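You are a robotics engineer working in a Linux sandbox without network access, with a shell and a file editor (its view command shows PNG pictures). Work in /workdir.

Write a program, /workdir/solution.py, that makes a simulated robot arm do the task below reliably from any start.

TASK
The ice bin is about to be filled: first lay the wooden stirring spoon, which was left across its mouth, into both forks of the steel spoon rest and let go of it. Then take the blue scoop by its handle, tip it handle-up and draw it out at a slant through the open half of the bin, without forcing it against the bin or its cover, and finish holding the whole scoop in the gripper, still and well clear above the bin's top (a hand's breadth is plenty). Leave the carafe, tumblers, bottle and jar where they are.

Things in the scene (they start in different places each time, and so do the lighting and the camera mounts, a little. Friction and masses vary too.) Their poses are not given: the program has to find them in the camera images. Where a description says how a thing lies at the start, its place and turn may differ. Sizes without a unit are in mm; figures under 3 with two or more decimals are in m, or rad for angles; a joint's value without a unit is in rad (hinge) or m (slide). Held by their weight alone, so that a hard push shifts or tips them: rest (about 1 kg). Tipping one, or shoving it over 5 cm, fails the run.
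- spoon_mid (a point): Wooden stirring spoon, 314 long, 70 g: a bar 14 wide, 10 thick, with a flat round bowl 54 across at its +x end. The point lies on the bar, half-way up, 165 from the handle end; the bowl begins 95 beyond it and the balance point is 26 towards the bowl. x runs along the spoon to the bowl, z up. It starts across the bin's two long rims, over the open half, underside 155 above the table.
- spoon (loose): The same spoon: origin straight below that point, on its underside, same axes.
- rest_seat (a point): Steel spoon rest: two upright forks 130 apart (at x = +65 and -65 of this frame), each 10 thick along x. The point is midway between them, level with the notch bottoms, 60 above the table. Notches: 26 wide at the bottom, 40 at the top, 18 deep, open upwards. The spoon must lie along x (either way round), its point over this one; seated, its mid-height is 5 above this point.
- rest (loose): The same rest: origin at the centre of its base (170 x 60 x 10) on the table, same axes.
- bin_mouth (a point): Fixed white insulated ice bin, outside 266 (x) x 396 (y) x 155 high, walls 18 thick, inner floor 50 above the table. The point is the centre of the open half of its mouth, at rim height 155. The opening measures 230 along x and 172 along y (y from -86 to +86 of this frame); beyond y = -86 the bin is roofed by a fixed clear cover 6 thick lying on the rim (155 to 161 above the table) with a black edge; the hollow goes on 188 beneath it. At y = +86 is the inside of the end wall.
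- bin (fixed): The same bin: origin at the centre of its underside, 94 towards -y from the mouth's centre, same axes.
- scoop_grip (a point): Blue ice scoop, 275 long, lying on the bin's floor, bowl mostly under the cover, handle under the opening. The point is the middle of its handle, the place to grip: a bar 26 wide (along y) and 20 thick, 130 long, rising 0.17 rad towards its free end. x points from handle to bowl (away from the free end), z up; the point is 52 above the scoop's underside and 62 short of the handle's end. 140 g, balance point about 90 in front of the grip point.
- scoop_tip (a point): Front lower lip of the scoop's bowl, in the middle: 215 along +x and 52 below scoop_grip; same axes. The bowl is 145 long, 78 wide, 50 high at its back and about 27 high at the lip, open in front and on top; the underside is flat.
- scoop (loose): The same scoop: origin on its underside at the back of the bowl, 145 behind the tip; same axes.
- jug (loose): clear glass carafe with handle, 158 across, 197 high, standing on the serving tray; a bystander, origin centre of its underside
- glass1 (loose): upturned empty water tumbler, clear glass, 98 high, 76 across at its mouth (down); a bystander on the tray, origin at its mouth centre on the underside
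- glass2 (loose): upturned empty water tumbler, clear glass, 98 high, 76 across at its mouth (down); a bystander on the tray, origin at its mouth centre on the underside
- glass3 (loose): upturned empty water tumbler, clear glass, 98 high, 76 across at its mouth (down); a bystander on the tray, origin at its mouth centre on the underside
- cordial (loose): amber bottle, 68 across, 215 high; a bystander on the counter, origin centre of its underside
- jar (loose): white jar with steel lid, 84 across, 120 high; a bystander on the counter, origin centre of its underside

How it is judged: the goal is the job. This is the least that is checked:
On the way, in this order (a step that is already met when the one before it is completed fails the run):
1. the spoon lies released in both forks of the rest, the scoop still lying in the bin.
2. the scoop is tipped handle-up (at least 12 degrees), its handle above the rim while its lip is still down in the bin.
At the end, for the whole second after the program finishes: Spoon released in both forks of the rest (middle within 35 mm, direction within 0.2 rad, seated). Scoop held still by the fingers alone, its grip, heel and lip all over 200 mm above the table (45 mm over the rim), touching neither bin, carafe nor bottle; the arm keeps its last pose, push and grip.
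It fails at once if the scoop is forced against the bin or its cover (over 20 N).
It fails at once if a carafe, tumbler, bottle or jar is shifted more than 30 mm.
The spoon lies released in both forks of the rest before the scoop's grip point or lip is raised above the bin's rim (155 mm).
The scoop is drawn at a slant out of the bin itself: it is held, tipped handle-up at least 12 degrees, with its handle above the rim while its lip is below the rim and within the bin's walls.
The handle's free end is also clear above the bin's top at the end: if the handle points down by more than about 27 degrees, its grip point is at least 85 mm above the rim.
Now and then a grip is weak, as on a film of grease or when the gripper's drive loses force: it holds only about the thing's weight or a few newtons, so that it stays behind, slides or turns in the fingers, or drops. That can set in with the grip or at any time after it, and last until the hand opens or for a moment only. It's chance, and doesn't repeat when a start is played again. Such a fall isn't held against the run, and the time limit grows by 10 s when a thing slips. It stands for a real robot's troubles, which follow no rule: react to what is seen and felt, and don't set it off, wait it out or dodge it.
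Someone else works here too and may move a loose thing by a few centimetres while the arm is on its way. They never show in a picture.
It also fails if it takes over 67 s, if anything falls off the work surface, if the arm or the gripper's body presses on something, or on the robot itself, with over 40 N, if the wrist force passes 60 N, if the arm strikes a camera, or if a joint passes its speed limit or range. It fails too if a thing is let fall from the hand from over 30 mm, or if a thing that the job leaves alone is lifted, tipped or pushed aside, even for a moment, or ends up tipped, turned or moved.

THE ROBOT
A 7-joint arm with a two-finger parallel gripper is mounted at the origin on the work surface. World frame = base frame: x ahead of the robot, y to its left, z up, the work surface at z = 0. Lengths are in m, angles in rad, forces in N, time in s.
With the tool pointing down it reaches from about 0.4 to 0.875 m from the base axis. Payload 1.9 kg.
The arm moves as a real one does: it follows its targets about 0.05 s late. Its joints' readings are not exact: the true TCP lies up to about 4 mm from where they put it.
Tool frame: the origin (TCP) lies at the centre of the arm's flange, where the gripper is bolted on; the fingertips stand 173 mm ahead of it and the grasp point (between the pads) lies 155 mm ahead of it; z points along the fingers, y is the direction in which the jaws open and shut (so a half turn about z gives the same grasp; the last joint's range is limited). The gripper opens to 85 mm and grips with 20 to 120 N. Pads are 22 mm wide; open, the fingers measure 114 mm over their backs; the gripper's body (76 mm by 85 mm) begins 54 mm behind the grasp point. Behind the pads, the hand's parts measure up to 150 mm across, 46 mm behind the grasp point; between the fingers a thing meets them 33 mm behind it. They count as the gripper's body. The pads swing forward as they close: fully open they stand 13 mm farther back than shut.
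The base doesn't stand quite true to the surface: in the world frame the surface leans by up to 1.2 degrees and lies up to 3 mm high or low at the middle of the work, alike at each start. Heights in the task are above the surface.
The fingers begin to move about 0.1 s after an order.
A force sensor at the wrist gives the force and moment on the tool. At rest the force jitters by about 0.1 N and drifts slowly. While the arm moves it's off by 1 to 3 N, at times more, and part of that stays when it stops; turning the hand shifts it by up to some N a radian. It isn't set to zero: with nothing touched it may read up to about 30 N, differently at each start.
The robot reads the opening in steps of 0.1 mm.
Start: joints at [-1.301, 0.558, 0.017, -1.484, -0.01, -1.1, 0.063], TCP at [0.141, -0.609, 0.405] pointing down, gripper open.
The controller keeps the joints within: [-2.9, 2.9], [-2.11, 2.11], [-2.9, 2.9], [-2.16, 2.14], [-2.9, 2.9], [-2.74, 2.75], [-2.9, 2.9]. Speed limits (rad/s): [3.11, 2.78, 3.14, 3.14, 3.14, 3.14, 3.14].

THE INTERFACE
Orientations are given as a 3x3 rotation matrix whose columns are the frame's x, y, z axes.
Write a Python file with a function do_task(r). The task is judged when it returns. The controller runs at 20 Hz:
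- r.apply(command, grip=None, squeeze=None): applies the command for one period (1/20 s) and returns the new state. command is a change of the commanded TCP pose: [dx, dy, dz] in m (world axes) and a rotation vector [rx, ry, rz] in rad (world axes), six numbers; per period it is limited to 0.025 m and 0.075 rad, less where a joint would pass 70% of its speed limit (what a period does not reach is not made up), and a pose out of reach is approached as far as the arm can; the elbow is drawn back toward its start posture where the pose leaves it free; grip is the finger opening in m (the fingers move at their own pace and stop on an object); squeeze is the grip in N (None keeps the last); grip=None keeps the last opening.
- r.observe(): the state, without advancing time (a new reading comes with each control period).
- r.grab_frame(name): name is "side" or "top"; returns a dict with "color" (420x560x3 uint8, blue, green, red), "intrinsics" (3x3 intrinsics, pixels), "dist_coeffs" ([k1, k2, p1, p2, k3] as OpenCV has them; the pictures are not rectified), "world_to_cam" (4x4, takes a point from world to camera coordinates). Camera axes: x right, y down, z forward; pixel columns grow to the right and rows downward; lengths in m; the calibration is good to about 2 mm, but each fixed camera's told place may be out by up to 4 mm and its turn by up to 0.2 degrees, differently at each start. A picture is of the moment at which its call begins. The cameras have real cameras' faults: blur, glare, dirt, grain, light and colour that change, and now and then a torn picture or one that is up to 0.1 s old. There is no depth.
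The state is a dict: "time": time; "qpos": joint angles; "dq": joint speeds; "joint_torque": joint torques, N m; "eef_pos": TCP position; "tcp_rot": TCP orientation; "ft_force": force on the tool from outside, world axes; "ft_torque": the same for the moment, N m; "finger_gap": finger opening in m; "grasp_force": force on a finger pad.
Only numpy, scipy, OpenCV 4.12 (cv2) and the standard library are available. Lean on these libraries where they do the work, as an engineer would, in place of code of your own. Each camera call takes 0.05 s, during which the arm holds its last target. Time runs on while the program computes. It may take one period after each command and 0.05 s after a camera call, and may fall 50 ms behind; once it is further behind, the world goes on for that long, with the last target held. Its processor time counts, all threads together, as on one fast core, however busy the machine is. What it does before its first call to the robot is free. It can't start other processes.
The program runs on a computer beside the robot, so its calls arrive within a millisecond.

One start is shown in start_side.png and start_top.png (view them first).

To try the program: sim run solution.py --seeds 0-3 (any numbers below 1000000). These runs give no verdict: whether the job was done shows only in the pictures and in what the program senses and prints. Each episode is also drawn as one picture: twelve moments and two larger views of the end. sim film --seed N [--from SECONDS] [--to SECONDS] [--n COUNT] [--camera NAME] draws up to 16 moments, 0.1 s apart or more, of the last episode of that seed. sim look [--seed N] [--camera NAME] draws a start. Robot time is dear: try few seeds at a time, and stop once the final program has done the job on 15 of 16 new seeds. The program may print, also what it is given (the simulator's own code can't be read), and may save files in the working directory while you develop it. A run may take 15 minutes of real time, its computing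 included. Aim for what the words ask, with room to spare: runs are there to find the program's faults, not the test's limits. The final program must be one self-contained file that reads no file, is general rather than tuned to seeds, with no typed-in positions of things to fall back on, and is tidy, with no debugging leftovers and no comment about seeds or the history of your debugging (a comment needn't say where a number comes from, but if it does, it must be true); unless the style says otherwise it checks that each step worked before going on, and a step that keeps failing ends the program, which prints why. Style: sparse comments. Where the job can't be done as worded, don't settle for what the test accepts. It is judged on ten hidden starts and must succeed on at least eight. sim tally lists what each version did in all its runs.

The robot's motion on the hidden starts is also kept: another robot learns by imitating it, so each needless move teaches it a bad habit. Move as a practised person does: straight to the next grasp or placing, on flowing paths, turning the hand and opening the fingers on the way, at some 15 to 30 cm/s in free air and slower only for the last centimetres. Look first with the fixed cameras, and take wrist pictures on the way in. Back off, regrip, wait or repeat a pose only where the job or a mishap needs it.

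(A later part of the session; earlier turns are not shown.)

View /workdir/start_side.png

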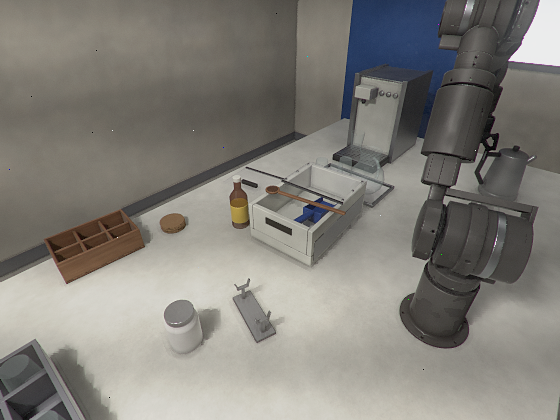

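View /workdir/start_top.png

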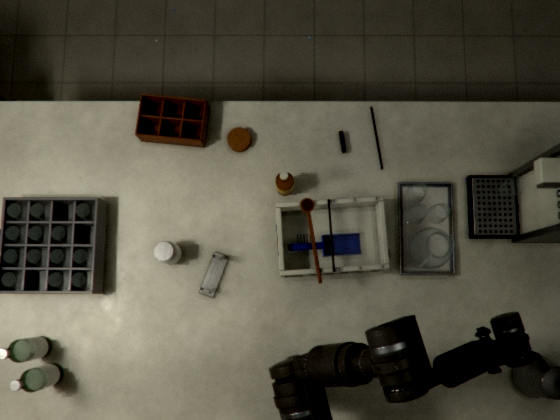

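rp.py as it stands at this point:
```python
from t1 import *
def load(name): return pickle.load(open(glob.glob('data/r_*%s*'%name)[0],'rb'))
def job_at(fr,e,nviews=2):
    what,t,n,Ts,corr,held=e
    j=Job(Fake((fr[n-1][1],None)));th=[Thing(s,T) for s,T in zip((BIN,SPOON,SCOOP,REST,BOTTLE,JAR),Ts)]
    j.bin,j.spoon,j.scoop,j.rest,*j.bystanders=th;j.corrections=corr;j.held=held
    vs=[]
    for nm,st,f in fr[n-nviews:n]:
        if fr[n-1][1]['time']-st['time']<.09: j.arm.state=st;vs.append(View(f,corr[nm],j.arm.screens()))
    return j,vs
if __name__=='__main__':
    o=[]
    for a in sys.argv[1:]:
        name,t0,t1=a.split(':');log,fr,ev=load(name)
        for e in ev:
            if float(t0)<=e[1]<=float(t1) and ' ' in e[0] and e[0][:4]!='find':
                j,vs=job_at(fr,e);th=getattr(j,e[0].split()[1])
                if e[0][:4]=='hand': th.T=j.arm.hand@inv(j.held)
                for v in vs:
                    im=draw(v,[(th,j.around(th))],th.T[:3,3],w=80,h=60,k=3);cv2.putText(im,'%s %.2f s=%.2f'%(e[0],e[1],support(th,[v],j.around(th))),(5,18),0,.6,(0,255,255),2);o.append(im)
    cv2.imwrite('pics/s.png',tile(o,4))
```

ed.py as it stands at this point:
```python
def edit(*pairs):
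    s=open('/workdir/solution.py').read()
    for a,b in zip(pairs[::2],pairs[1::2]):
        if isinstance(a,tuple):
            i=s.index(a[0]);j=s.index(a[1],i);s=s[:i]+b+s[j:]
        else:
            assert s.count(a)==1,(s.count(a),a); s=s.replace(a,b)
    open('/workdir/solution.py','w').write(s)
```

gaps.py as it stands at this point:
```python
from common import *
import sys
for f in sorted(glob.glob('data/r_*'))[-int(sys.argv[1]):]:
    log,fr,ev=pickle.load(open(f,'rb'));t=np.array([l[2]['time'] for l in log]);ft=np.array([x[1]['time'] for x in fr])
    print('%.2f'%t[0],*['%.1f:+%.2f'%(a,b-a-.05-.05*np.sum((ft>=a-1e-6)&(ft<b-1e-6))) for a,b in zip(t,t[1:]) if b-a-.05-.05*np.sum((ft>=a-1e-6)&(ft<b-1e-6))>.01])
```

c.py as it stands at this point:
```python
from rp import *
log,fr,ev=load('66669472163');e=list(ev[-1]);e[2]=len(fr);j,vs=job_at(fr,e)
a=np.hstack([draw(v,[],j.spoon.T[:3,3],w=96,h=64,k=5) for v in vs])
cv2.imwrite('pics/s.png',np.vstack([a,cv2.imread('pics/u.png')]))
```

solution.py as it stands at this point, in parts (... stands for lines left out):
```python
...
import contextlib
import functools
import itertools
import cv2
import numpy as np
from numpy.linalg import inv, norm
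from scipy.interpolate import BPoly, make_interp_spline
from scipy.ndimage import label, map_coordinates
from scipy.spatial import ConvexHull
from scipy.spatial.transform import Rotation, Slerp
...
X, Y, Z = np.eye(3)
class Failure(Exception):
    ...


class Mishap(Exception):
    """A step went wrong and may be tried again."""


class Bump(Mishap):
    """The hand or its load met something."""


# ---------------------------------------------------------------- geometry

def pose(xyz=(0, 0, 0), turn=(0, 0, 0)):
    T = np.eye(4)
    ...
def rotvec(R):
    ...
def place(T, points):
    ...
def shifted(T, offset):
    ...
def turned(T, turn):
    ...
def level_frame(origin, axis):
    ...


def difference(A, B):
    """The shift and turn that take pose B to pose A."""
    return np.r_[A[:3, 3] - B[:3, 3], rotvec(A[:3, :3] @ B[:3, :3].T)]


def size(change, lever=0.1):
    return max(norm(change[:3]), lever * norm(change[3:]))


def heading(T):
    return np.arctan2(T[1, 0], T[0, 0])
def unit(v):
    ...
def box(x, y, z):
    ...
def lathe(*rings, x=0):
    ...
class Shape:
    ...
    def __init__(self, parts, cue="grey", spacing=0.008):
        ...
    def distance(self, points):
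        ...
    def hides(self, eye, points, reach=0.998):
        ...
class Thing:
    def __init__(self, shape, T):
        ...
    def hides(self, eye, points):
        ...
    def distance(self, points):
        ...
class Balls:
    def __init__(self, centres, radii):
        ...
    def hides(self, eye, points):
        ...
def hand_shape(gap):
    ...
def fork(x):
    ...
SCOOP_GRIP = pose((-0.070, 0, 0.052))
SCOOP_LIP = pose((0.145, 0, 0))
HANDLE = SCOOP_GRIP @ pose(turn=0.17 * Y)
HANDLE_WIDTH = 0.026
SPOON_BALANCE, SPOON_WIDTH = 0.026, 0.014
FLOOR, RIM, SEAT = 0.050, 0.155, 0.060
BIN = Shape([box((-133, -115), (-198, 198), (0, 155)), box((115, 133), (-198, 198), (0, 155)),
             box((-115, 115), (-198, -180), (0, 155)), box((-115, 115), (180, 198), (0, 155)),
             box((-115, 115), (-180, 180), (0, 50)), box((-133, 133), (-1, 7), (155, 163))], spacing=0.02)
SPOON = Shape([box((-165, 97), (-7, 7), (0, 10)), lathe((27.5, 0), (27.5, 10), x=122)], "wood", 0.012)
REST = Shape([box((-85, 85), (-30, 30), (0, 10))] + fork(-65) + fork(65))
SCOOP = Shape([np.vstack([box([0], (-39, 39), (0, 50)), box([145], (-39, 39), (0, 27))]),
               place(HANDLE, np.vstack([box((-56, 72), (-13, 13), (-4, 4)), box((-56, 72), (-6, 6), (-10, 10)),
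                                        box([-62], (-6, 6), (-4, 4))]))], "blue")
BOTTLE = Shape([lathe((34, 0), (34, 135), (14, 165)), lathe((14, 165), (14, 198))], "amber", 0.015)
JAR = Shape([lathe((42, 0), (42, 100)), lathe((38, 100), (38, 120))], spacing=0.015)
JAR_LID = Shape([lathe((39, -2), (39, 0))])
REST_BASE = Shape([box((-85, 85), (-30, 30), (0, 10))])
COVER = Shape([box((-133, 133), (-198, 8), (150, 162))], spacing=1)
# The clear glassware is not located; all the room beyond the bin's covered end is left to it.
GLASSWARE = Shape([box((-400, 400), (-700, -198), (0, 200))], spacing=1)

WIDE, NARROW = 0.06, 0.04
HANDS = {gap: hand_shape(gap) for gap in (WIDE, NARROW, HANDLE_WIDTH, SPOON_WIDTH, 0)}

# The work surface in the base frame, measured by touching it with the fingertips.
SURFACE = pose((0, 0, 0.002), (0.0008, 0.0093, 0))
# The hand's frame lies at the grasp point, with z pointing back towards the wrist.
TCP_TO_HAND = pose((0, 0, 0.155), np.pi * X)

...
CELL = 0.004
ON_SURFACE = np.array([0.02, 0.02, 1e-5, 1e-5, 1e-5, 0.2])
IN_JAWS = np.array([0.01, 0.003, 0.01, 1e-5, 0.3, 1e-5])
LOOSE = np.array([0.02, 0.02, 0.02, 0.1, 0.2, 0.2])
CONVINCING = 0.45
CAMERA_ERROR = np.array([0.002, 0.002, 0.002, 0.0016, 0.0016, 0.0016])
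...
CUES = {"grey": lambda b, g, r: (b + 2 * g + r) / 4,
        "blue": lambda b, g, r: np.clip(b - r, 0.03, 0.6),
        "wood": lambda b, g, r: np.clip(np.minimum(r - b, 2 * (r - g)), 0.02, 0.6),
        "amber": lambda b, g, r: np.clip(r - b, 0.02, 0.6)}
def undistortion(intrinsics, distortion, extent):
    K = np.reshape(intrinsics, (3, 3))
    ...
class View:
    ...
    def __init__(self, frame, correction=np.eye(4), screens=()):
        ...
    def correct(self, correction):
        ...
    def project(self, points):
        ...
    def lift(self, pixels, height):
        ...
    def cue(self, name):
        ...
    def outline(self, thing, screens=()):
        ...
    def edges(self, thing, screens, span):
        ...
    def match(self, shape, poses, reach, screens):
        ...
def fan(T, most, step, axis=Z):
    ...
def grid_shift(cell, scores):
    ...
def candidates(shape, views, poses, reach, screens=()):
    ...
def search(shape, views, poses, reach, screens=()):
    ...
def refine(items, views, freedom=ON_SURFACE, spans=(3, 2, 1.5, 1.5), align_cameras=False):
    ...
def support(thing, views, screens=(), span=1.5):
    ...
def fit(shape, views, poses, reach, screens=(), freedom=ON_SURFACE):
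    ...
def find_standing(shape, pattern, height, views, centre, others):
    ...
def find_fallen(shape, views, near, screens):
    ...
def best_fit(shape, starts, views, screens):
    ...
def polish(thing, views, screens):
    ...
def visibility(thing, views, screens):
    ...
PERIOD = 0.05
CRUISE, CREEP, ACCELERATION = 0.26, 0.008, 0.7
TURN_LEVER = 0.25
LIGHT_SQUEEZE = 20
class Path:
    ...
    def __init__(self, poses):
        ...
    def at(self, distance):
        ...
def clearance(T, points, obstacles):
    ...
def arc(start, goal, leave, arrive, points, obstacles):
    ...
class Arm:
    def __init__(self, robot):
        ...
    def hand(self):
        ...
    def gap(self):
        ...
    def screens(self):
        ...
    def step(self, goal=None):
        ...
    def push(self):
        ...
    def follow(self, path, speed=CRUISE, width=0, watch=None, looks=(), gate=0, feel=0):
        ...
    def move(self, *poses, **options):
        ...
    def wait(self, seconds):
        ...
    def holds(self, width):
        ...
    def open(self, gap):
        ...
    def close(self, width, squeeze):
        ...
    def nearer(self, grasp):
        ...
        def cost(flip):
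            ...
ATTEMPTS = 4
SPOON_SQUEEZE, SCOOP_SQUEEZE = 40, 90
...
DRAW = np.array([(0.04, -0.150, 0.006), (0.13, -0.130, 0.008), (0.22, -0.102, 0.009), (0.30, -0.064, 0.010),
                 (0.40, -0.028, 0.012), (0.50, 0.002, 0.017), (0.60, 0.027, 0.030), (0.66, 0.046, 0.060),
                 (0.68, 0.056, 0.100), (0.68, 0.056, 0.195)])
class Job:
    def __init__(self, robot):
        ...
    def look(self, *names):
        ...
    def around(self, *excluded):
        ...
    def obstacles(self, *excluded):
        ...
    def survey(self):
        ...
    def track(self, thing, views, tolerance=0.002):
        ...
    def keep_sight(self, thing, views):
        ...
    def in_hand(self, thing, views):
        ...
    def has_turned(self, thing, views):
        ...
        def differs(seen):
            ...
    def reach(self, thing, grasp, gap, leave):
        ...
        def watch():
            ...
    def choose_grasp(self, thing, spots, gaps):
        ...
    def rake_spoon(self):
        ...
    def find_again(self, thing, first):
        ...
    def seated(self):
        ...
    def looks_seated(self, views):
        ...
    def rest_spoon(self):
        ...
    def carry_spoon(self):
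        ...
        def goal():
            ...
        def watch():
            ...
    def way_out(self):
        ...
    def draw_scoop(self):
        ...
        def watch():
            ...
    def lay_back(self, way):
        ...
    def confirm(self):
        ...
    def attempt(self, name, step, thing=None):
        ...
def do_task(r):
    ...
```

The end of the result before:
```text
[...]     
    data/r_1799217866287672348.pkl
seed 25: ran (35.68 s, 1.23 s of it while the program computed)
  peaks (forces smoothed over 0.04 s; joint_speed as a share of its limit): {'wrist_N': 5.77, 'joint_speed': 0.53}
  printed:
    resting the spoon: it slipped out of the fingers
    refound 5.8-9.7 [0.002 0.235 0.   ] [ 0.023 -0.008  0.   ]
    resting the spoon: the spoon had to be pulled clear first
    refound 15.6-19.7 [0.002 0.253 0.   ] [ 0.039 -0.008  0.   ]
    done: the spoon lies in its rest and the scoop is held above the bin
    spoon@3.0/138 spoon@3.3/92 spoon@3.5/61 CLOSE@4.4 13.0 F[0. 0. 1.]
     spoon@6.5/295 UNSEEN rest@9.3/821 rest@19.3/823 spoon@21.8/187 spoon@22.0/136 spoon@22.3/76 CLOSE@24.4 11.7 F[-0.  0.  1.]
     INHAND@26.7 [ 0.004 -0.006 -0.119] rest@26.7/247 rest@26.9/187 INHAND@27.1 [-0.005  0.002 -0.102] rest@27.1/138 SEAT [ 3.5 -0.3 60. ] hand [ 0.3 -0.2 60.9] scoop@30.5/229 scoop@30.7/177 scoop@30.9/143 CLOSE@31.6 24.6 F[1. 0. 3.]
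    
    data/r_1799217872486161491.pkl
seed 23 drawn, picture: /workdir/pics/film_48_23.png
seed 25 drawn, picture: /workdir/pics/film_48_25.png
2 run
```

```bash
cd /workdir; cat > c.py <<'E'
from rp import *
o=[]
for n in ('44287611152','66287672348','72486161491'):
    log,fr,ev=load(n);e=list(ev[-1]);e[2]=len(fr);j,vs=job_at(fr,e)
    o.append(draw(vs[-1],[],j.spoon.T[:3,3],w=64,h=50,k=5))
cv2.imwrite('pics/s.png',np.hstack(o))
E
python3 c.py; sed -n '/^def fit(/,$p' solution.py; python3 -m pyflakes solution.py
```

View /workdir/pics/s.png

```text
def fit(shape, views, poses, reach, screens=(), freedom=ON_SURFACE):
    thing = search(shape, views, poses, reach, screens)
    refine([(thing, screens)], views, freedom)
    return thing


def find_standing(shape, pattern, height, views, centre, others):
    """Find a grey thing on the counter by a flat pattern it shows at the given height."""
    found = []
    poses = fan(pose((*centre, height)), np.pi / 2 * (shape is REST), 0.13)
    for spot in itertools.islice(candidates(pattern, views, poses, 0.3), 30):
        T = shifted(spot.T, -height * Z)
        if all(other.distance(place(T, shape.points)).min() > 0 for other in others):
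            found.append(fit(shape, views, [T], 0.012, others))
            if len(found) == 4 or support(found[-1], views, others) > 0.65:
                break
    return max(found, key=lambda thing: support(thing, views, others), default=None)


def find_fallen(shape, views, near, screens):
    """Find the spoon or the scoop in any attitude, from the space both cameras show in its colour."""
    grid = np.stack(np.mgrid[-0.32:0.32:0.007, -0.32:0.32:0.007, 0:0.26:0.007], axis=-1) + (*near[:2], 0)
    filled = np.ones(grid.shape[:3], bool)
    for view in views:
        cue = view.cue(shape.cue)
        if shape is SPOON:
            cue = cv2.morphologyEx(cv2.blur(cue, (2, 2)), cv2.MORPH_TOPHAT, np.ones((9, 9)))
        pixels = view.project(grid[filled])
        filled[filled] = map_coordinates(cv2.dilate(cue, None), pixels.T[::-1], order=0) > 0.12
    for screen in screens:
        filled[filled] = screen.distance(grid[filled]) > (0.015 if screen.shape is BOTTLE else -0.003)
    labels = label(filled, np.ones((3, 3, 3)))[0]
    rolls = [0] if shape is SPOON else [0, np.pi / 2, -np.pi / 2, np.pi]
    # Where on the thing the middle of that space may lie, as some of it can be hidden.
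    parts = [(-0.02, 0, 0.005), (-0.12, 0, 0.005)] if shape is SPOON else [(0.05, 0, 0.03), (0.05, 0, 0.015)]
    sizes = np.bincount(labels[filled], minlength=1)
    best, best_score = None, 0.45
    for k, roll in itertools.product(np.argsort(-sizes)[:3], rolls):
        if sizes[k] < 30 or best_score > 0.65:
            break
        cloud = grid[labels == k]
        middle = cloud.mean(axis=0)
        axis = np.linalg.svd(cloud - middle, full_matrices=False)[2][0]
        starts = []
        for sign, part in itertools.product((1, -1), parts):
            T = level_frame(middle, sign * axis) @ pose(turn=roll * X) @ inv(pose(part))
            T = search(shape, views[:1], fan(T, 0.2, 0.05), 0.07, screens).T
            starts.append(search(shape, views, fan(T, 0.3, 0.06, unit(np.cross(Z, axis))), 0.02, screens).T)
        thing = polish(best_fit(shape, starts, views, screens), views, screens)
        score = support(thing, views, screens) * np.sqrt(visibility(thing, views, screens))
        if score > best_score:
            # The jaws will square up whatever roll is left.
            pivot = pose() if shape is SPOON else SCOOP_GRIP
            thing.T = level_frame((thing.T @ pivot)[:3, 3], thing.T[:3, 0]) @ pose(turn=roll * X) @ inv(pivot)
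            best, best_score = thing, score
    return best


def best_fit(shape, starts, views, screens):
    things = [Thing(shape, T) for T in starts]
    for thing in things:
        refine([(thing, screens)], views, LOOSE, (5, 4, 3, 2, 1.5))
    return max(things, key=lambda thing: support(thing, views, screens) * visibility(thing, views, screens))


def polish(thing, views, screens):
    """Refit from several heights and pitches, which the top camera can hardly tell apart."""
    across = unit(np.cross(Z, thing.T[:3, 0]))
    starts = [shifted(T, lift * Z) for T in fan(thing.T, 0.12, 0.12, across) for lift in (-0.012, 0, 0.012)]
    return best_fit(thing.shape, starts, views, screens)


def visibility(thing, views, screens):
    points = place(thing.T, thing.shape.points)
    hidden = [np.any([s.hides(view.eye, points) for s in (*screens, *view.screens)], axis=0) for view in views]
    return 1 - np.all(hidden, axis=0).mean()


# ---------------------------------------------------------------- motion

PERIOD = 0.05
CRUISE, CREEP, ACCELERATION = 0.26, 0.008, 0.7
TURN_LEVER = 0.25
LIGHT_SQUEEZE = 20


class Path:
    """Hand poses by distance travelled; a radian of turning counts as TURN_LEVER metres."""

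    def __init__(self, poses):
        poses = np.array(poses)
        turns = Rotation.from_matrix(poses[:, :3, :3])
        steps = np.maximum(norm(np.diff(poses[:, :3, 3], axis=0), axis=1),
                           TURN_LEVER * (turns[1:] * turns[:-1].inv()).magnitude())
        marks = np.r_[0, np.cumsum(steps + 1e-7)]
        self.length, self.end = marks[-1], poses[-1]
        self.position, self.turn = make_interp_spline(marks, poses[:, :3, 3], k=1), Slerp(marks, turns)

    def at(self, distance):
        return pose(self.position(distance), self.turn(distance).as_rotvec())


def clearance(T, points, obstacles):
    points = place(T, points)
    return min(obstacle.distance(points).min() for obstacle in obstacles)


def arc(start, goal, leave, arrive, points, obstacles):
    """The lowest arc that keeps the carried points clear, with a straight start and finish."""
    offset = (inv(goal) @ start)[:3, 3]
    if norm(offset[:2] / (0.02, 0.008)) < 1 and offset[2] > -0.012 and abs(difference(goal, start)[5]) < 0.15:
        return Path([start, goal])
    first, last = shifted(start, leave * Z), goal @ pose(arrive * Z)
    a, b = first[:3, 3], last[:3, 3]
    turn = difference(goal, start)[3:]
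    needed = [min(0.03, clearance(first, points, [o]), clearance(last, points, [o])) - 0.003 for o in obstacles]
    for rise in np.arange(0, 0.25, 0.025):
        top = max(a[2], b[2]) + rise + min(0.03, norm((b - a)[:2]) / 3)
        controls = np.array([a, a + (top - a[2]) * Z, b + (top - b[2]) * goal[:3, 2], b])
        curve = BPoly(controls[:, None], [0, 1])(np.linspace(0, 1, 40))
        run = np.r_[0, np.cumsum(norm(np.diff(curve, axis=0), axis=1) + 1e-9)]
        shares = 0.5 - 0.5 * np.cos(np.pi * run / run[-1])
        poses = [shifted(turned(first, share * turn), p - a) for p, share in zip(curve, shares)]
        swept = np.vstack([place(T, points) for T in poses[3:-1:3]])
        swept = swept[swept[:, 2] < 0.25]
        if all(o.distance(swept).min(initial=1) > need for o, need in zip(obstacles, needed)):
            break
    return Path([start, *poses, goal])


class Arm:
    def __init__(self, robot):
        self.robot = robot
        self.state = robot.observe()
        self.target = self.hand
        self.grip = self.squeeze = None
        self.loads = []

    @property
    def hand(self):
        tcp = pose(self.state["eef_pos"])
        tcp[:3, :3] = self.state["tcp_rot"]
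        return inv(SURFACE) @ tcp @ TCP_TO_HAND

    @property
    def gap(self):
        return self.state["finger_gap"]

    def screens(self):
        """Rough bodies of the arm and hand, for telling what they hide from a camera."""
        swing, lean = self.state["qpos"][:2]
        shoulder = 0.26 * Z
        elbow = shoulder + 0.515 * np.array([np.sin(lean) * np.cos(swing), np.sin(lean) * np.sin(swing), np.cos(lean)])
        wrist = place(self.hand, 0.262 * Z)
        centres = np.vstack([np.linspace(shoulder, elbow, 8), np.linspace(elbow, wrist, 9)])
        radii = np.r_[0.15, [0.1] * 7, 0.13, [0.07] * 7, 0.09]
        return [Balls(centres, radii), Thing(HANDS[min(HANDS, key=lambda gap: abs(gap - self.gap))], self.hand)]

    def step(self, goal=None):
        """Command the hand towards `goal` for one period."""
        now, then = (SURFACE @ T @ inv(TCP_TO_HAND) for T in (self.target, self.target if goal is None else goal))
        change = difference(then, now)
        change /= max(1, norm(change[:3]) / 0.0245, norm(change[3:]) / 0.07)
        self.state = self.robot.apply(change, grip=self.grip, squeeze=self.squeeze)
        self.target = inv(SURFACE) @ shifted(turned(now, change[3:]), change[:3]) @ TCP_TO_HAND
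        self.loads = self.loads[-9:] + [self.state["ft_force"]]

    def push(self):
        """The latest force, less the sensor's recent offset."""
        return self.loads[-1] - np.median(self.loads, axis=0)

    def follow(self, path, speed=CRUISE, width=0, watch=None, looks=(), gate=0, feel=0):
        """Travel the path; return True if stopped by a touch from below near its end.

        `width` is that of the thing being carried. `watch` is called at the remaining distances
        `looks` and may return a new goal, onto which the hand swerves before passing `gate`.
        The last `feel` metres are crept, feeling for the touch.
        """
        looks = [left for left in looks if left < path.length]
        done = pace = 0
        swerve, wanted = np.zeros(6), np.zeros(6)
        looked, second_looks = False, 6
        while done < path.length:
            left = path.length - done
            look = bool(looks) and left <= looks[0] + pace * PERIOD and not looked
            # The arm holds its target during a picture; the steps on either side make up for it.
            period = PERIOD * (1.5 if look or looked else 1)
            pace = min(pace + ACCELERATION * period, speed, CREEP * (1 if feel else 4) + 3.2 * max(left - feel, 0))
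            miss = size(wanted - swerve, TURN_LEVER)
            if miss > 1e-6:
                swerve += (wanted - swerve) * min(1, 0.12 * period / miss)
                pace = min(pace, 0.12 * max(left - gate, 0) / miss)
            done = min(done + pace * period, path.length)
            self.step(shifted(turned(path.at(done), swerve[3:]), swerve[:3]))
            if self.gap < width / 2:
                raise Mishap("it slipped out of the fingers")
            if feel and left < feel + 0.022:
                self.squeeze = LIGHT_SQUEEZE
                if self.push()[2] > 1.2 + 25 * pace:
                    self.step(shifted(self.target, (self.hand[2, 3] - self.target[2, 3] + 0.001) * Z))
                    return True
            if norm(self.push()) > 12 and done > 0.01:
                self.step(shifted(self.hand, 0.002 * unit(self.push())))
                raise Bump("the hand met an obstacle")
            looked = look
            if look:
                looks.pop(0)
                goal = watch()
                if goal is not None:
                    before, wanted = wanted, difference(goal, path.end)
                    if size(wanted - before) > 0.003 and second_looks:
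                        second_looks -= 1
                        looks.insert(0, left)
        return False

    def move(self, *poses, **options):
        return self.follow(Path([self.target, *poses]), **options)

    def wait(self, seconds):
        for _ in range(round(seconds / PERIOD)):
            self.step()

    def holds(self, width):
        return self.grip == 0 and abs(self.gap - width) < 0.005

    def open(self, gap):
        self.grip = gap
        for _ in range(15):
            self.step()
            if self.gap > gap - 0.004:
                break

    def close(self, width, squeeze):
        self.grip, self.squeeze = 0, squeeze
        for count in range(25):
            before = self.gap
            self.step()
            if count > 3 and before - self.gap < 0.0003:
                break
        self.target = self.hand if size(difference(self.hand, self.target)) > 0.003 else self.target
        if not self.holds(width):
            raise Mishap(f"the fingers closed to {1000 * self.gap:.0f} mm")

    def nearer(self, grasp):
        """Of a grasp's two half turns, the one that leaves the last joint the lesser turn."""
        hand = self.hand
        swing = np.arctan2(grasp[1, 3], grasp[0, 3]) - np.arctan2(hand[1, 3], hand[0, 3])

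        def cost(flip):
            turn = np.angle(np.exp(1j * (heading(grasp @ flip) - heading(hand))))
            return abs(turn) + 10 * max(abs(self.state["qpos"][6] - turn + swing) - 2, 0)

        return min((pose(), pose(turn=np.pi * Z)), key=cost)


# ---------------------------------------------------------------- the job

ATTEMPTS = 4
SPOON_SQUEEZE, SCOOP_SQUEEZE = 40, 90
# The scoop's way out between the cover's edge and the end wall:
# its slant, and its lip's y in the bin's frame and height above the floor.
DRAW = np.array([(0.04, -0.150, 0.006), (0.13, -0.130, 0.008), (0.22, -0.102, 0.009), (0.30, -0.064, 0.010),
                 (0.40, -0.028, 0.012), (0.50, 0.002, 0.017), (0.60, 0.027, 0.030), (0.66, 0.046, 0.060),
                 (0.68, 0.056, 0.100), (0.68, 0.056, 0.195)])


class Job:
    def __init__(self, robot):
        self.robot = robot
        self.arm = Arm(robot)
        self.corrections = {"top": np.eye(4), "side": np.eye(4)}
        self.bin = self.spoon = self.scoop = self.rest = None
        self.bystanders = []
        self.held = None  # the hand's pose in the frame of the thing it grasps

    def look(self, *names):
        views = []
        for name in names or self.corrections:
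            self.arm.state = self.robot.observe()
            views.append(View(self.robot.grab_frame(name), self.corrections[name], self.arm.screens()))
        return views

    def around(self, *excluded):
        things = [self.bin, self.spoon, self.scoop, self.rest, *self.bystanders]
        return [thing for thing in things if thing not in excluded]

    def obstacles(self, *excluded):
        caps = [Thing(BOTTLE, shifted(thing.T, 0.02 * Z)) for thing in self.bystanders if thing.shape is BOTTLE]
        return self.around(*excluded) + caps + [Thing(COVER, self.bin.T), Thing(GLASSWARE, self.bin.T)]

    def survey(self):
        views = top, side = self.look()
        blue = cv2.morphologyEx(np.uint8(top.cue("blue") > 0.2), cv2.MORPH_OPEN, np.ones((5, 5)))
        _, _, stats, centres = cv2.connectedComponentsWithStats(blue)
        if len(centres) < 2:
            raise Mishap("the scoop is not to be seen")
        spot = top.lift(centres[[1 + stats[1:, cv2.CC_STAT_AREA].argmax()]], FLOOR)[0]
        scoop = search(SCOOP, [top], fan(pose(spot), np.pi, 0.18), 0.11)
        self.bin = fit(BIN, [top], fan(scoop.T @ pose(-FLOOR * Z, np.pi / 2 * Z), 0.3, 0.04), 0.08)
        across = fan(self.bin.T @ pose((0, 0.094, RIM)), 0.3, 0.04)
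        self.spoon = fit(SPOON, [top], across + [turned(T, np.pi * Z) for T in across], 0.08)
        self.scoop = fit(SCOOP, [top], fan(scoop.T, 0.1, 0.05), 0.02, [self.bin, self.spoon])
        items = [(self.bin, [self.spoon]), (self.spoon, []), (self.scoop, [self.bin, self.spoon])]
        scores = sum(side.match(thing.shape, [thing.T], 0.028, screens)[0] for thing, screens in items)
        side.correct(side.T @ pose(grid_shift(cv2.minMaxLoc(scores)[3], scores)) @ inv(side.told))
        refine(items, views, spans=(3, 2), align_cameras=True)
        for thing, screens in items:
            thing.T = search(thing.shape, views, [thing.T], 0.024, screens).T
        counter = place(self.bin.T, 0.38 * Y)
        bottle = search(BOTTLE, [top], [pose(counter)], 0.3)
< truncated lines 311-321 >
        self.corrections = {name: view.correction for name, view in zip(self.corrections, views)}

    def track(self, thing, views, tolerance=0.002):
        """Follow a thing that may have been pushed along; return whether it is seen."""
        screens = self.around(thing)
        before = support(thing, views, screens)
        found = Thing(thing.shape, thing.T)
        if thing is not self.rest or before < 0.72:
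            found = search(thing.shape, views, fan(thing.T, 0.24, 0.08), 0.056, screens)
        refine([(found, screens)], views)
        after = support(found, views, screens)
        if after > max(CONVINCING, before + 0.06) and size(difference(found.T, thing.T)) > tolerance:
            thing.T = found.T
        return max(before, after) > CONVINCING

    def keep_sight(self, thing, views):
        """Track by the side camera alone unless that leaves doubt; the bin hides much of the scoop from it."""
        before = thing.T
        seen = self.track(thing, views, {REST: 0.002, SPOON: 0.007, SCOOP: 0.01}[thing.shape])
        if not seen or (thing is self.scoop and thing.T is not before):
            thing.T = before
            self.track(thing, self.look())

    def in_hand(self, thing, views):
        """The hand's pose on the carried thing as the pictures show it, or None if they don't."""
        hand, screens = self.arm.hand, self.around(thing)
        thing.T = hand @ inv(self.held)
        slides = [np.zeros(3)]
        if thing is self.scoop:
            slides += [-0.015 * hand[:3, 2], 0.02 * thing.T[:3, 0] - 0.01 * Z]
        slipped = (shifted(T, slide) for T in fan(hand, 0.75, 0.15, hand[:3, 1]) for slide in slides)
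        best, best_score = None, CONVINCING
        for grasps in ([hand], slipped):
            options = [Thing(thing.shape, T @ inv(self.held)) for T in grasps]
            found = max(options, key=lambda option: support(option, views, screens, 4))
            refine([(found, screens)], views, IN_JAWS, (5, 3, 2, 1.5))
            score = support(found, views, screens)
            if score > best_score:
                best, best_score = inv(found.T) @ hand, score
            if score > 0.6:
                break
        return best

    def has_turned(self, thing, views):
        """Whether two looks show the carried thing turned in the fingers; if so, note the new grasp."""
        def differs(seen):
            return seen is not None and abs(rotvec(seen @ inv(self.held))[1]) > 0.14

        if not differs(self.in_hand(thing, views)):
            return False
        seen = self.in_hand(thing, self.look())
        if differs(seen):
            self.held = seen
            thing.T = self.arm.hand @ inv(seen)
            return True
        return False

    def reach(self, thing, grasp, gap, leave):
        """Bring the open hand to `grasp`, a pose in the thing's frame, watching the thing on the way."""
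        def watch():
            self.keep_sight(thing, self.look("side"))
            return thing.T @ self.held

        self.held = grasp @ self.arm.nearer(thing.T @ grasp)
        self.arm.grip = gap
        goal = thing.T @ self.held
        path = arc(self.arm.target, goal, leave, 0.045, HANDS[gap].points, self.obstacles(thing))
        gate = 0.025 if thing is self.spoon else 0.036
        feel = 0.008 if goal[2, 3] < 0.03 else 0
        if self.arm.follow(path, watch=watch, looks=(0.16, 0.09, gate + 0.012), gate=gate, feel=feel):
            self.arm.step(shifted(self.arm.target, (0.003 - 0.01 * abs(goal[2, 1])) * Z))
            self.held = inv(thing.T) @ self.arm.target

    def choose_grasp(self, thing, spots, gaps):
        """The first of the (point, preferred lean) spots on the thing that leaves room for the hand."""
        best, best_room = (None, None), 0.003
        square = -np.clip(np.arcsin(thing.T[2, 0]), -0.6, 0.6)
        for roll, (spot, lean), extra, gap in itertools.product((0, 0.25, -0.25), spots, (0, 0.25, -0.25), gaps):
            pitch = square + lean + extra
            hand = pose(place(thing.T, spot), heading(thing.T) * Z) @ pose(turn=pitch * Y) @ pose(turn=roll * X)
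            lowest = 0.0195 + abs(roll) * gap / 2 + 0.008 * abs(pitch)
            hand = hand @ pose(max(lowest - hand[2, 3], 0) * Z)
            room = clearance(hand, HANDS[gap].points, self.obstacles(thing))
            if room > best_room:
                best, best_room = (inv(thing.T) @ hand, gap), room
            if room > 0.01:
                break
        return best

    def rake_spoon(self):
        """With shut fingers, slide a fallen spoon away from what it lies against."""
        arm, spoon, obstacles = self.arm, self.spoon, self.obstacles(self.spoon)
        balance = pose(place(spoon.T, SPOON_BALANCE * X) * (1, 1, 0), heading(spoon.T) * Z)
        cramped = clearance(spoon.T, SPOON.points, obstacles)
        for pull, roll, behind, side in itertools.product((0.055, 0.035), (0, 0.3, 0.45, 0.6), (0.026, 0.02), (1, -1)):
            slide = side * balance[:3, 1]
            start = balance @ pose((0, -side * behind, 0.002 + 0.006 * roll), -side * roll * X) @ pose(0.018 * Z)
            end = balance @ pose((0, side * (pull - 0.015), 0.003)) @ pose(0.018 * Z)
            room = min(clearance(T, HANDS[0].points, obstacles) for T in (start, end))
            if room > 0.003 and clearance(shifted(spoon.T, pull * slide), SPOON.points, obstacles) > max(cramped, 0.01):
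                break
        else:
            raise Failure("there is no room for the fingers where the spoon lies")
        arm.grip = 0
        arm.follow(arc(arm.target, shifted(start, 0.02 * Z), 0, 0.03, HANDS[0].points, obstacles))
        if arm.move(start, feel=0.008):
            arm.step(shifted(arm.target, 0.001 * Z))
        arm.move(shifted(end, (arm.target[2, 3] - start[2, 3]) * Z), speed=0.08)

    def find_again(self, thing, first):
        """Let go and locate the thing after a mishap, moving the arm aside unless it merely stayed behind."""
        arm, screens = self.arm, self.around(thing)
        arm.open(max(NARROW, arm.gap))
        arm.wait(0.2)
        near = arm.hand[:3, 3]
        if first and norm((thing.T[:3, 3] - self.bin.T[:3, 3])[:2]) < 0.18:
            views = self.look()
            if self.track(thing, views) and support(thing, views[1:], screens) > 0.55:
                return
        aside = pose(place(self.bin.T, np.array([0, -0.2, 0.28])), heading(arm.hand) * Z)
        arm.follow(arc(arm.target, aside, 0.04 * (near[2] < 0.22), 0, HANDS[NARROW].points, self.obstacles(thing)))
        for _ in range(3):
            views = self.look()
            self.track(self.rest, views, 0.006)
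            found = find_fallen(thing.shape, views, near, screens)
            if found:
                thing.T = found.T
                return
        raise Failure("the thing that fell is not to be seen")

    def seated(self):
        ends = place(inv(self.rest.T) @ self.spoon.T, np.array([(-0.065, 0, 0.005), (0.065, 0, 0.005)]))
        return abs(ends[:, 0].mean()) < 0.025 and np.all(np.abs(ends[:, 1:] - (0, SEAT + 0.005)) < (0.012, 0.007))

    def looks_seated(self, views):
        """Whether the pictures agree with the spoon lying level in both notches."""
        spoon, screens = self.spoon, self.around(self.spoon)
        spoon.T = pose((*spoon.T[:2, 3], SEAT), heading(spoon.T) * Z)
        refine([(spoon, screens)], views)
        return self.seated() and support(spoon, views, screens) > 0.35

    def rest_spoon(self):
        arm, spoon = self.arm, self.spoon
        if self.seated():
            return
        # Held by its end, the spoon is within reach of the rest only if the hand leans towards the bowl.
        spots = [(np.array([x, 0, 0.005]) + 0.004 * spoon.T[2, :3], 0.45 * (x < -0.1))
                 for x in (SPOON_BALANCE, 0, -0.03, -0.105, -0.13, -0.15)]
        grasp, gap = self.choose_grasp(spoon, spots, (WIDE, NARROW) if spoon.T[2, 3] > 0.14 else (NARROW,))
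        if grasp is None:
            if spoon.T[2, 3] > 0.012:
                raise Failure("the spoon is wedged where the fingers cannot get at it")
            self.rake_spoon()
            raise Mishap("the spoon had to be pulled clear first")
        self.reach(spoon, grasp, gap, 0.03 * (arm.hand[2, 3] < spoon.T[2, 3] + 0.03))
        squeeze = LIGHT_SQUEEZE if abs(grasp[2, 1]) > 0.1 else SPOON_SQUEEZE
        arm.close(SPOON_WIDTH, squeeze + 400 * abs(grasp[0, 3] - SPOON_BALANCE))
        lay_at = spoon.T
        try:
            self.carry_spoon()
        except Mishap:
            spoon.T = lay_at
            raise
        arm.open(NARROW)
        if not (self.looks_seated(self.look("side")) or self.looks_seated(self.look())):
            raise Mishap("the spoon does not lie in both forks")

    def carry_spoon(self):
        arm, spoon = self.arm, self.spoon
        end_for_end = spoon.T[:3, 0] @ self.rest.T[:3, 0] < 0
        seat = pose((SEAT + 0.005) * Z, np.pi * end_for_end * Z)
        seat = seat @ pose(turn=np.pi * (spoon.T[2, 2] < 0) * X) @ pose(-0.005 * Z)

        def goal():
            return self.rest.T @ seat @ self.held

        def watch():
            views = self.look("side")
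            self.has_turned(spoon, views)
            self.keep_sight(self.rest, views)
            return goal()

        load = np.vstack([HANDS[SPOON_WIDTH].points, place(inv(self.held), SPOON.points)])
        for again in range(ATTEMPTS):
            if again:
                arm.move(shifted(arm.target, 0.035 * Z), width=SPOON_WIDTH)
                views = self.look()
                seen = self.in_hand(spoon, views)
                self.held = self.held if seen is None else seen
                self.track(self.rest, views)
            path = arc(arm.target, goal(), 0.015 * (not again), 0.045, load, self.obstacles(spoon))
            with contextlib.suppress(Bump):
                arm.follow(path, width=SPOON_WIDTH, watch=watch, looks=(0.16, 0.09, 0.042), gate=0.028, feel=0.001)
            spoon.T = arm.hand @ inv(self.held)
            if norm(difference(arm.hand, goal())[:3]) < 0.014:
                return
            print("the spoon was stopped short of its seat")
        raise Failure("the spoon will not go down into the forks")

    def way_out(self):
        """Scoop poses from where it lies to well above the bin."""
        lip = inv(self.bin.T) @ self.scoop.T @ SCOOP_LIP
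        x, y, z = lip[:3, 3]
        slant = -np.arcsin(lip[2, 0])
        if max(abs(x) / 0.133, abs(y) / 0.198, z / (RIM - 0.005)) > 1:
            lowest = place(self.scoop.T, SCOOP.points)[:, 2].min()
            return [self.scoop.T, shifted(self.scoop.T, (FLOOR + DRAW[-1, 2] - lowest) * Z)]
        if lip[2, 2] < 0.5:
            raise Failure("the scoop lies overturned in the bin")
        stages = np.vstack([(slant, y, z - FLOOR), np.maximum(DRAW, (slant, y, z - FLOOR + 0.004))])
        stages = np.vstack([stages[0], *[np.linspace(a, b, 5)[1::2] for a, b in zip(stages, stages[1:])], stages[-1]])
        across = np.linspace(x, np.clip(x, -0.02, 0.02), len(stages))
        return [self.bin.T @ pose((x, y, FLOOR + z), heading(lip) * Z) @ pose(turn=slant * Y) @ inv(SCOOP_LIP)
                for x, (slant, y, z) in zip(across, stages)]

    def draw_scoop(self):
        arm, scoop = self.arm, self.scoop
        spots = [(place(HANDLE, x * X), 0) for x in (0, 0.015, -0.015, 0.03, -0.03)]
        grasp, gap = self.choose_grasp(scoop, spots, (WIDE, NARROW))
        if grasp is None:
            raise Failure("there is no room for the fingers at the scoop's handle")
        self.reach(scoop, grasp, gap, 0.03 * (arm.hand[2, 3] < 0.09))
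        arm.close(HANDLE_WIDTH, SCOOP_SQUEEZE)

        way, grasp = self.way_out(), self.held

        def watch():
            if self.has_turned(scoop, self.look("side")):
                raise Mishap("the scoop turned in the fingers")

        for tries_left in (2, 1, 0):
            try:
                path = Path([arm.target] + [T @ self.held for T in self.way_out()[1:]])
                arm.follow(path, 0.17, HANDLE_WIDTH, watch, np.arange(path.length - 0.16, 0.03, -0.07))
                arm.wait(0.15)
                watch()
                arm.step()
                if not arm.holds(HANDLE_WIDTH) or arm.state["grasp_force"] < 0.75 * SCOOP_SQUEEZE:
                    raise Mishap("the grip has given way")
                return
            except Mishap as mishap:
                scoop.T = arm.hand @ inv(self.held)
                hangs_free = clearance(scoop.T, SCOOP.points, [self.bin]) > 0.012 and not isinstance(mishap, Bump)
                turned_little = abs(rotvec(self.held @ inv(grasp))[1]) < 0.33
                if arm.holds(HANDLE_WIDTH) and hangs_free and turned_little and tries_left:
                    continue
                scoop.T = way[0]
                if arm.holds(HANDLE_WIDTH):
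                    self.lay_back(way)
                raise

    def lay_back(self, way):
        """Return a badly held scoop along its way out."""
        arm = self.arm
        hands = [T @ self.held for T in way]
        hands = hands[np.argmin([norm(T[:3, 3] - arm.hand[:3, 3]) for T in hands])::-1]
        # The hand leans back only a little; lower down, the lightly held scoop hinges flat on its lip.
        ahead, across = pose(turn=heading(way[0]) * Z)[:3, :2].T
        excess = [max(-np.arcsin(T[:3, 2] @ ahead) - 0.28, 0) for T in hands]
        free = [T for T, lean in zip(hands, excess) if lean < 0.03]
        hinged = [turned(T, lean * across) for T, lean in zip(hands, excess) if lean >= 0.03]
        if free:
            arm.move(*free, speed=0.17, width=HANDLE_WIDTH, feel=0 if hinged else 0.001)
        if hinged:
            arm.squeeze = LIGHT_SQUEEZE
            arm.move(*hinged, speed=0.08, width=HANDLE_WIDTH, feel=0.001)

    def confirm(self):
        for cameras in (["side"], ["top", "side"], ["top", "side"]):
            views = self.look(*cameras)
            if self.in_hand(self.scoop, views) is not None and self.looks_seated(views):
                return
        raise Failure("the last pictures do not show both the spoon in its rest and the scoop in the hand")

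    def attempt(self, name, step, thing=None):
        for count in range(ATTEMPTS):
            try:
                if count and thing:
                    self.find_again(thing, count == 1)
                return step()
            except Mishap as mishap:
                print(f"{name}: {mishap}")
        raise Failure(f"{name} failed {ATTEMPTS} times")


def do_task(r):
    job = Job(r)
    try:
        job.attempt("looking", job.survey)
        job.attempt("resting the spoon", job.rest_spoon, job.spoon)
        job.attempt("drawing the scoop", job.draw_scoop, job.scoop)
        job.confirm()
    except Failure as failure:
        print(f"stopped: {failure}")
    else:
        print("done: the spoon lies in its rest and the scoop is held above the bin")
```

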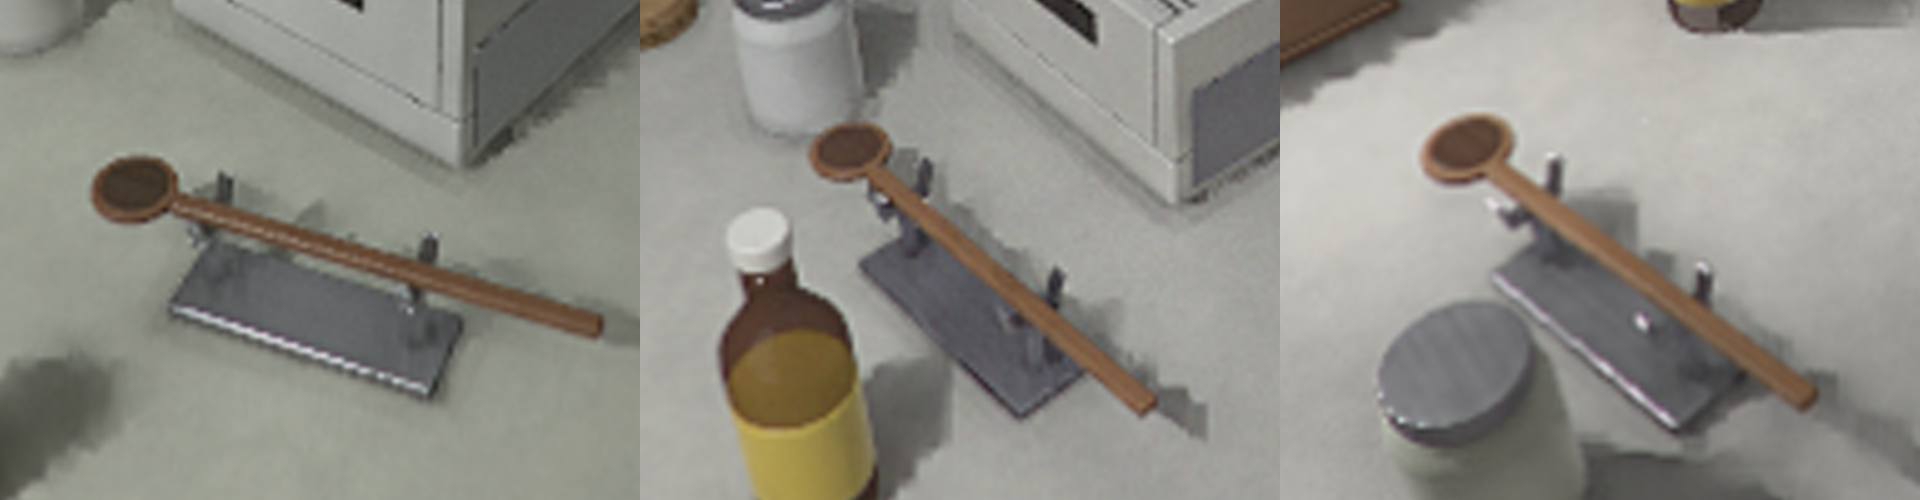

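```bash
cd /workdir; cat > cl.py <<'E'
from rp import *
for f in sorted(glob.glob('data/r_*'))[int(sys.argv[1]):]:
    log,fr,ev=pickle.load(open(f,'rb'))
    if any(e[0][:4]=='find' for e in ev): continue
    e=[e for e in ev if e[0]=='seated'][1];j,_=job_at(fr,e);held=j.held
    sch=[e for e in ev if e[0]=='hand scoop'][0][5]
    obs=j.obstacles(j.spoon,j.rest,j.scoop);m=np.ones((3,len(obs)));zmax=0
    for c,g,st in log:
        j.arm.state=st;H=j.arm.hand;hp=place(H,j.arm.screens()[1].shape.points)
        m[0]=np.minimum(m[0],[o.distance(hp).min() for o in obs])
        if g==0 and abs(st['finger_gap']-.013)<.002 and (inv(j.bin.T)@H)[1,3]>.17:
            d=[o.distance(place(H@inv(held),SPOON.points)).min() for o in obs];m[1]=np.minimum(m[1],d);zmax=max(zmax,H[2,3])
        if g==0 and abs(st['finger_gap']-.025)<.001 and st['time']>8:
            p=place(H@inv(sch),SCOOP.points);m[2]=np.minimum(m[2],[o.distance(p[p[:,2]>.09]).min() for o in obs])
    print(f[-10:-4],'hand',(m[0]*1e3).astype(int),'spoon',(m[1,:4]*1e3).astype(int),'end',(np.array(d[:3])*1e3).astype(int),'z %.3f'%zmax,'scoop',(m[2,[0,-2]]*1e3).astype(int),'low %.3f'%p[:,2].min())
E
python3 cl.py 3
```

```text
971087 hand [ 19 101 130  96  35  30] spoon [ 30  58 183  53] end [138 109 190] z 0.202 scoop [13 17] low 0.251
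235999 hand [ 20 117  21 117  23  30] spoon [34 41 75 40] end [219 225  83] z 0.201 scoop [18 18] low 0.251
942645 hand [ 14  56 156  56  35  30] spoon [ 33  -6 105  -6] end [131   2 235] z 0.202 scoop [13 17] low 0.251
445952 hand [ 11  44 166  42  17  30] spoon [32 11 98 11] end [144  19 173] z 0.202 scoop [14 19] low 0.251
421987 hand [ 17  70 131  70  29  30] spoon [ 28 122  88 122] end [118 127 132] z 0.200 scoop [16 16] low 0.251
951045 hand [ 19 110 111 105  29  30] spoon [ 29  74 123  68] end [111 153 130] z 0.202 scoop [ 9 17] low 0.251
801430 hand [ 16 113 155 113  34  30] spoon [ 31  48 154  41] end [116 136 158] z 0.202 scoop [18 45] low 0.048
608731 hand [14 50 36 45 36 30] spoon [88 40 81 27] end [149 107  88] z 0.273 scoop [19 16] low 0.246
605954 hand [ 18 103  82 103  30  30] spoon [33 44  0 42] end [230 306   6] z 0.201 scoop [18 17] low 0.246
145212 hand [ 21 126 138 123  33  40] spoon [ 31  77 162  70] end [143 162 163] z 0.202 scoop [13 14] low 0.279
326793 hand [ 12 111 136 111  17  30] spoon [ 11 143 134 143] end [ 33 146 158] z 0.254 scoop [14 12] low 0.246
594840 hand [  8 137  67 137   7  30] spoon [ 34  88 115  78] end [211 165 121] z 0.201 scoop [14 14] low 0.247
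```

```bash
cd /workdir; python3 - <<'E'
from ed import edit
edit("def arc(start, goal, leave, arrive, points, obstacles):","def arc(start, goal, leave, arrive, points, obstacles, margin=0.03):",
("    needed = [min(0.03","    for rise in"),'''    end_room = [np.minimum([clearance(T, points, [o]) for T in (first, last)], (0.03, margin)) for o in obstacles]
''',
("        swept = np.vstack","            break\n    return Path"),'''        swept = np.vstack([place(T, points) for T in poses[3:-1:2]])
        low = swept[:, 2] < 0.22 + margin
        swept, progress = swept[low], np.repeat(shares[3:-1:2], len(points))[low]
        if all(np.all(o.distance(swept) > np.interp(progress, (0, 1), room) - 0.003)
               for o, room in zip(obstacles, end_room)):
''',
("        def goal():\n            return self.rest","        for again in"),'''        load = np.vstack([HANDS[NARROW].points, place(inv(self.held), SPOON.points)])
        neighbours = self.obstacles(spoon, self.rest, self.scoop)

        def goal():
            """Centred on the rest, or as little off centre as keeps clear of what stands beside it."""
            options = [self.rest.T @ pose(x * X) @ seat @ self.held for x in (0, -0.007, 0.007, -0.014, -0.02, -0.025)]
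            if clearance(options[0], load, neighbours) > 0.014:
                return options[0]
            return max(options, key=lambda T: min(clearance(T, load, neighbours), 0.014))

        def watch():
            views = self.look("side")
            self.has_turned(spoon, views)
            self.keep_sight(self.rest, views)
            target = goal()
            change = difference(target, path.end)
            if size(change) > 0.008:
                ahead = [displaced(path.at(max(path.length - left, 0)), change) for left in np.arange(0, 0.15, 0.025)]
                room = [clearance(T, load, neighbours) for T in ahead if T[2, 3] <= max(arm.hand[2, 3], ahead[0][2, 3])]
                if min(room) < min(0.01, room[0] - 0.003):
                    raise Bump("the way to the moved rest is blocked")
            return target

''',
"0.045, load, self.obstacles(spoon))","0.045, load, self.obstacles(spoon), 0.045)",
"def size(change",'''def displaced(T, change):
    return shifted(turned(T, change[3:]), change[:3])


def size(change''',
"shifted(turned(now, change[3:]), change[:3])","displaced(now, change)",
"shifted(turned(path.at(done), swerve[3:]), swerve[:3])","displaced(path.at(done), swerve)",
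'"""The hand or its load met something."""','"""The hand or its load met something, or was about to."""',
"mean()) < 0.025 and","mean()) < 0.032 and",
"WIDE, NARROW = 0.06, 0.04","WIDE, MEDIUM, NARROW = 0.06, 0.05, 0.04","for gap in (WIDE, NARROW,","for gap in (WIDE, MEDIUM, NARROW,",
"(WIDE, NARROW) if spoon","(MEDIUM, NARROW) if spoon","spots, (WIDE, NARROW))","spots, (WIDE, MEDIUM))",
"            if room > 0.01:\n","            if room > 0.013:\n",
"abs(self.gap - width) < 0.005","0.6 * width < self.gap < width + 0.005",
"def fit(shape, views, poses, reach, screens=(), freedom=ON_SURFACE):","def fit(shape, views, poses, reach, screens=()):","refine([(thing, screens)], views, freedom)","refine([(thing, screens)], views)",
"        self.target = self.hand if size(difference(self.hand, self.target)) > 0.003 else self.target\n","        if size(difference(self.hand, self.target)) > 0.003:\n            self.target = self.hand\n",
'''                watch()
                arm.step()
''','''                watch()
                confirmed = self.looks_done("side") or self.looks_done("top", "side")
                arm.step()
''',
'''given way")
''','''given way")
                if not confirmed:
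                    raise Failure("the pictures do not show both the spoon in its rest and the scoop in the hand")
''',
("    def confirm(","    def attempt("),'''    def looks_done(self, *cameras):
        views = self.look(*cameras)
        return self.in_hand(self.scoop, views) is not None and self.looks_seated(views)

''',
"        job.confirm()\n","")
E
cat solution.py devtail.py > dev.py; sim run dev.py --seeds 4,16,18,26; python3 cl.py -4; python3 gaps.py 4; sim tally | cut -c1-220
```

```text
seed 4: ran (14.7 s, 0.4 s of it while the program computed)
  peaks (forces smoothed over 0.04 s; joint_speed as a share of its limit): {'wrist_N': 12.13, 'joint_speed': 0.51}
  printed:
    done: the spoon lies in its rest and the scoop is held above the bin
    spoon@3.4/136 spoon@3.6/91 spoon@3.8/63 CLOSE@4.7 13.0 F[2. 0. 8.]
     rest@5.9/229 rest@6.2/171 rest@6.4/125 SEAT [ 1.9 -1.2 60. ] hand [-1.8 -1.8 60. ] scoop@9.3/224 scoop@9.6/171 scoop@9.8/140 CLOSE@10.7 24.6 F[ 0. -1.  7.]
    
    data/r_1799217996749787941.pkl
seed 16: ran (15.69 s, 0.39 s of it while the program computed)
  peaks (forces smoothed over 0.04 s; joint_speed as a share of its limit): {'wrist_N': 9.22, 'joint_speed': 0.38}; upsets: ['rest was moved 20 mm at 6.0 s']
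  printed:
    done: the spoon lies in its rest and the scoop is held above the bin
    spoon@3.2/140 spoon@3.5/86 spoon@3.7/60 CLOSE@4.6 13.1 F[0. 0. 5.]
     rest@6.4/207 MOVED 20 rest@6.5/179 rest@6.7/156 rest@6.9/118 SEAT [-13.1  -4.6  60. ] hand [-12.5  -1.4  60.4] scoop@10.3/233 scoop@10.5/177 scoop@10.7/143 CLOSE@11.6 24.6 F[1. 0. 7.]
    
    data/r_1799217998316618732.pkl
seed 18: ran (14.67 s, 0.37 s of it while the program computed)
  peaks (forces smoothed over 0.04 s; joint_speed as a share of its limit): {'wrist_N': 11.48, 'joint_speed': 0.27}; upsets: ['rest was moved 35 mm at 6.2 s']
  printed:
    done: the spoon lies in its rest and the scoop is held above the bin
    spoon@3.2/144 spoon@3.5/89 spoon@3.7/61 CLOSE@4.5 13.1 F[ 0. -1.  8.]
     rest@6.2/240 rest@6.4/175 MOVED 33 rest@6.6/140 rest@6.7/115 SEAT [ 7.6  4.2 60. ] hand [ 2.3  0.8 60.6] scoop@9.4/222 scoop@9.6/173 scoop@9.8/136 CLOSE@10.6 24.8 F[0. 1. 3.]
    
    data/r_1799217998025301934.pkl
seed 26: ran (14.77 s, 0.42 s of it while the program computed)
  peaks (forces smoothed over 0.04 s; joint_speed as a share of its limit): {'wrist_N': 8.5, 'joint_speed': 0.25}
  printed:
    done: the spoon lies in its rest and the scoop is held above the bin
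    spoon@3.1/137 spoon@3.4/92 spoon@3.6/60 CLOSE@4.5 13.1 F[-1. -0.  5.]
     rest@6.1/229 rest@6.4/163 rest@6.6/132 SEAT [ 7.7  1.2 60. ] hand [ 2.2 -0.5 62.6] scoop@9.4/237 scoop@9.7/179 scoop@9.9/128 CLOSE@10.7 24.7 F[-1.  0.  2.]
    
    data/r_1799218000584550334.pkl
seed 4 drawn, picture: /workdir/pics/film_52_4.png
seed 16 drawn, picture: /workdir/pics/film_52_16.png
seed 18 drawn, picture: /workdir/pics/film_52_18.png
seed 26 drawn, picture: /workdir/pics/film_52_26.png
4 run
787941 hand [ 18 119 130 119  35  30] spoon [ 49  64 184  64] end [140 114 190] z 0.220 scoop [14 15] low 0.246
301934 hand [  9 110 134 110  22  30] spoon [ 18 148 152 148] end [ 36 150 155] z 0.308 scoop [14 11] low 0.246
618732 hand [ 17 104  94 103  31  30] spoon [33 44 11 41] end [223 304  18] z 0.201 scoop [18 16] low 0.246
550334 hand [13 82 78 82 23 30] spoon [ 77  20 131  19] end [188  21 137] z 0.253 scoop [15 12] low 0.247
0.55
0.52
0.54
0.57
versions 1-7: 28 runs
version 8, inj2.py: 1 runs, on seeds 10; peak wrist force 8 N, highest fall 0 mm, largest shift of a thing to be left alone 0 mm
version 9, inj3.py: 1 runs, on seeds 11; peak wrist force 11 N, highest fall 149 mm, largest shift of a thing to be left alone 0 mm
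version 10, inj2.py: 1 runs, on seeds 12; peak wrist force 9 N, highest fall 0 mm, largest shift of a thing to be left alone 0 mm
version 11, dev.py: 6 runs, on seeds 13-18; peak wrist force 12 N, highest fall 0 mm, largest shift of a thing to be left alone 0 mm
version 12, inj1.py: 2 runs, on seeds 19-20; peak wrist force 17 N, highest fall 73 mm, largest shift of a thing to be left alone 0 mm
version 13, inj2.py: 1 runs, on seeds 21; peak wrist force 30 N, highest fall 9 mm, largest shift of a thing to be left alone 0 mm
version 14, inj3.py: 1 runs, on seeds 22; peak wrist force 7 N, highest fall 19 mm, largest shift of a thing to be left alone 0 mm
version 15, inj1.py: 1 runs, on seeds 20; peak wrist force 4 N, highest fall 22 mm, largest shift of a thing to be left alone 0 mm
version 16, inj2.py: 3 runs, on seeds 23-25; peak wrist force 29 N, highest fall 217 mm, largest shift of a thing to be left alone 0 mm
version 17, inj1.py: 1 runs, on seeds 20; peak wrist force 9 N, highest fall 17 mm, largest shift of a thing to be left alone 0 mm
version 18, inj2.py: 2 runs, on seeds 23,25; peak wrist force 32 N, highest fall 217 mm, largest shift of a thing to be left alone 0 mm
version 19, dev.py: 4 runs, on seeds 4,16,18,26; peak wrist force 12 N, highest fall 0 mm, largest shift of a thing to be left alone 0 mm
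The program as it stands hasn't run.
```

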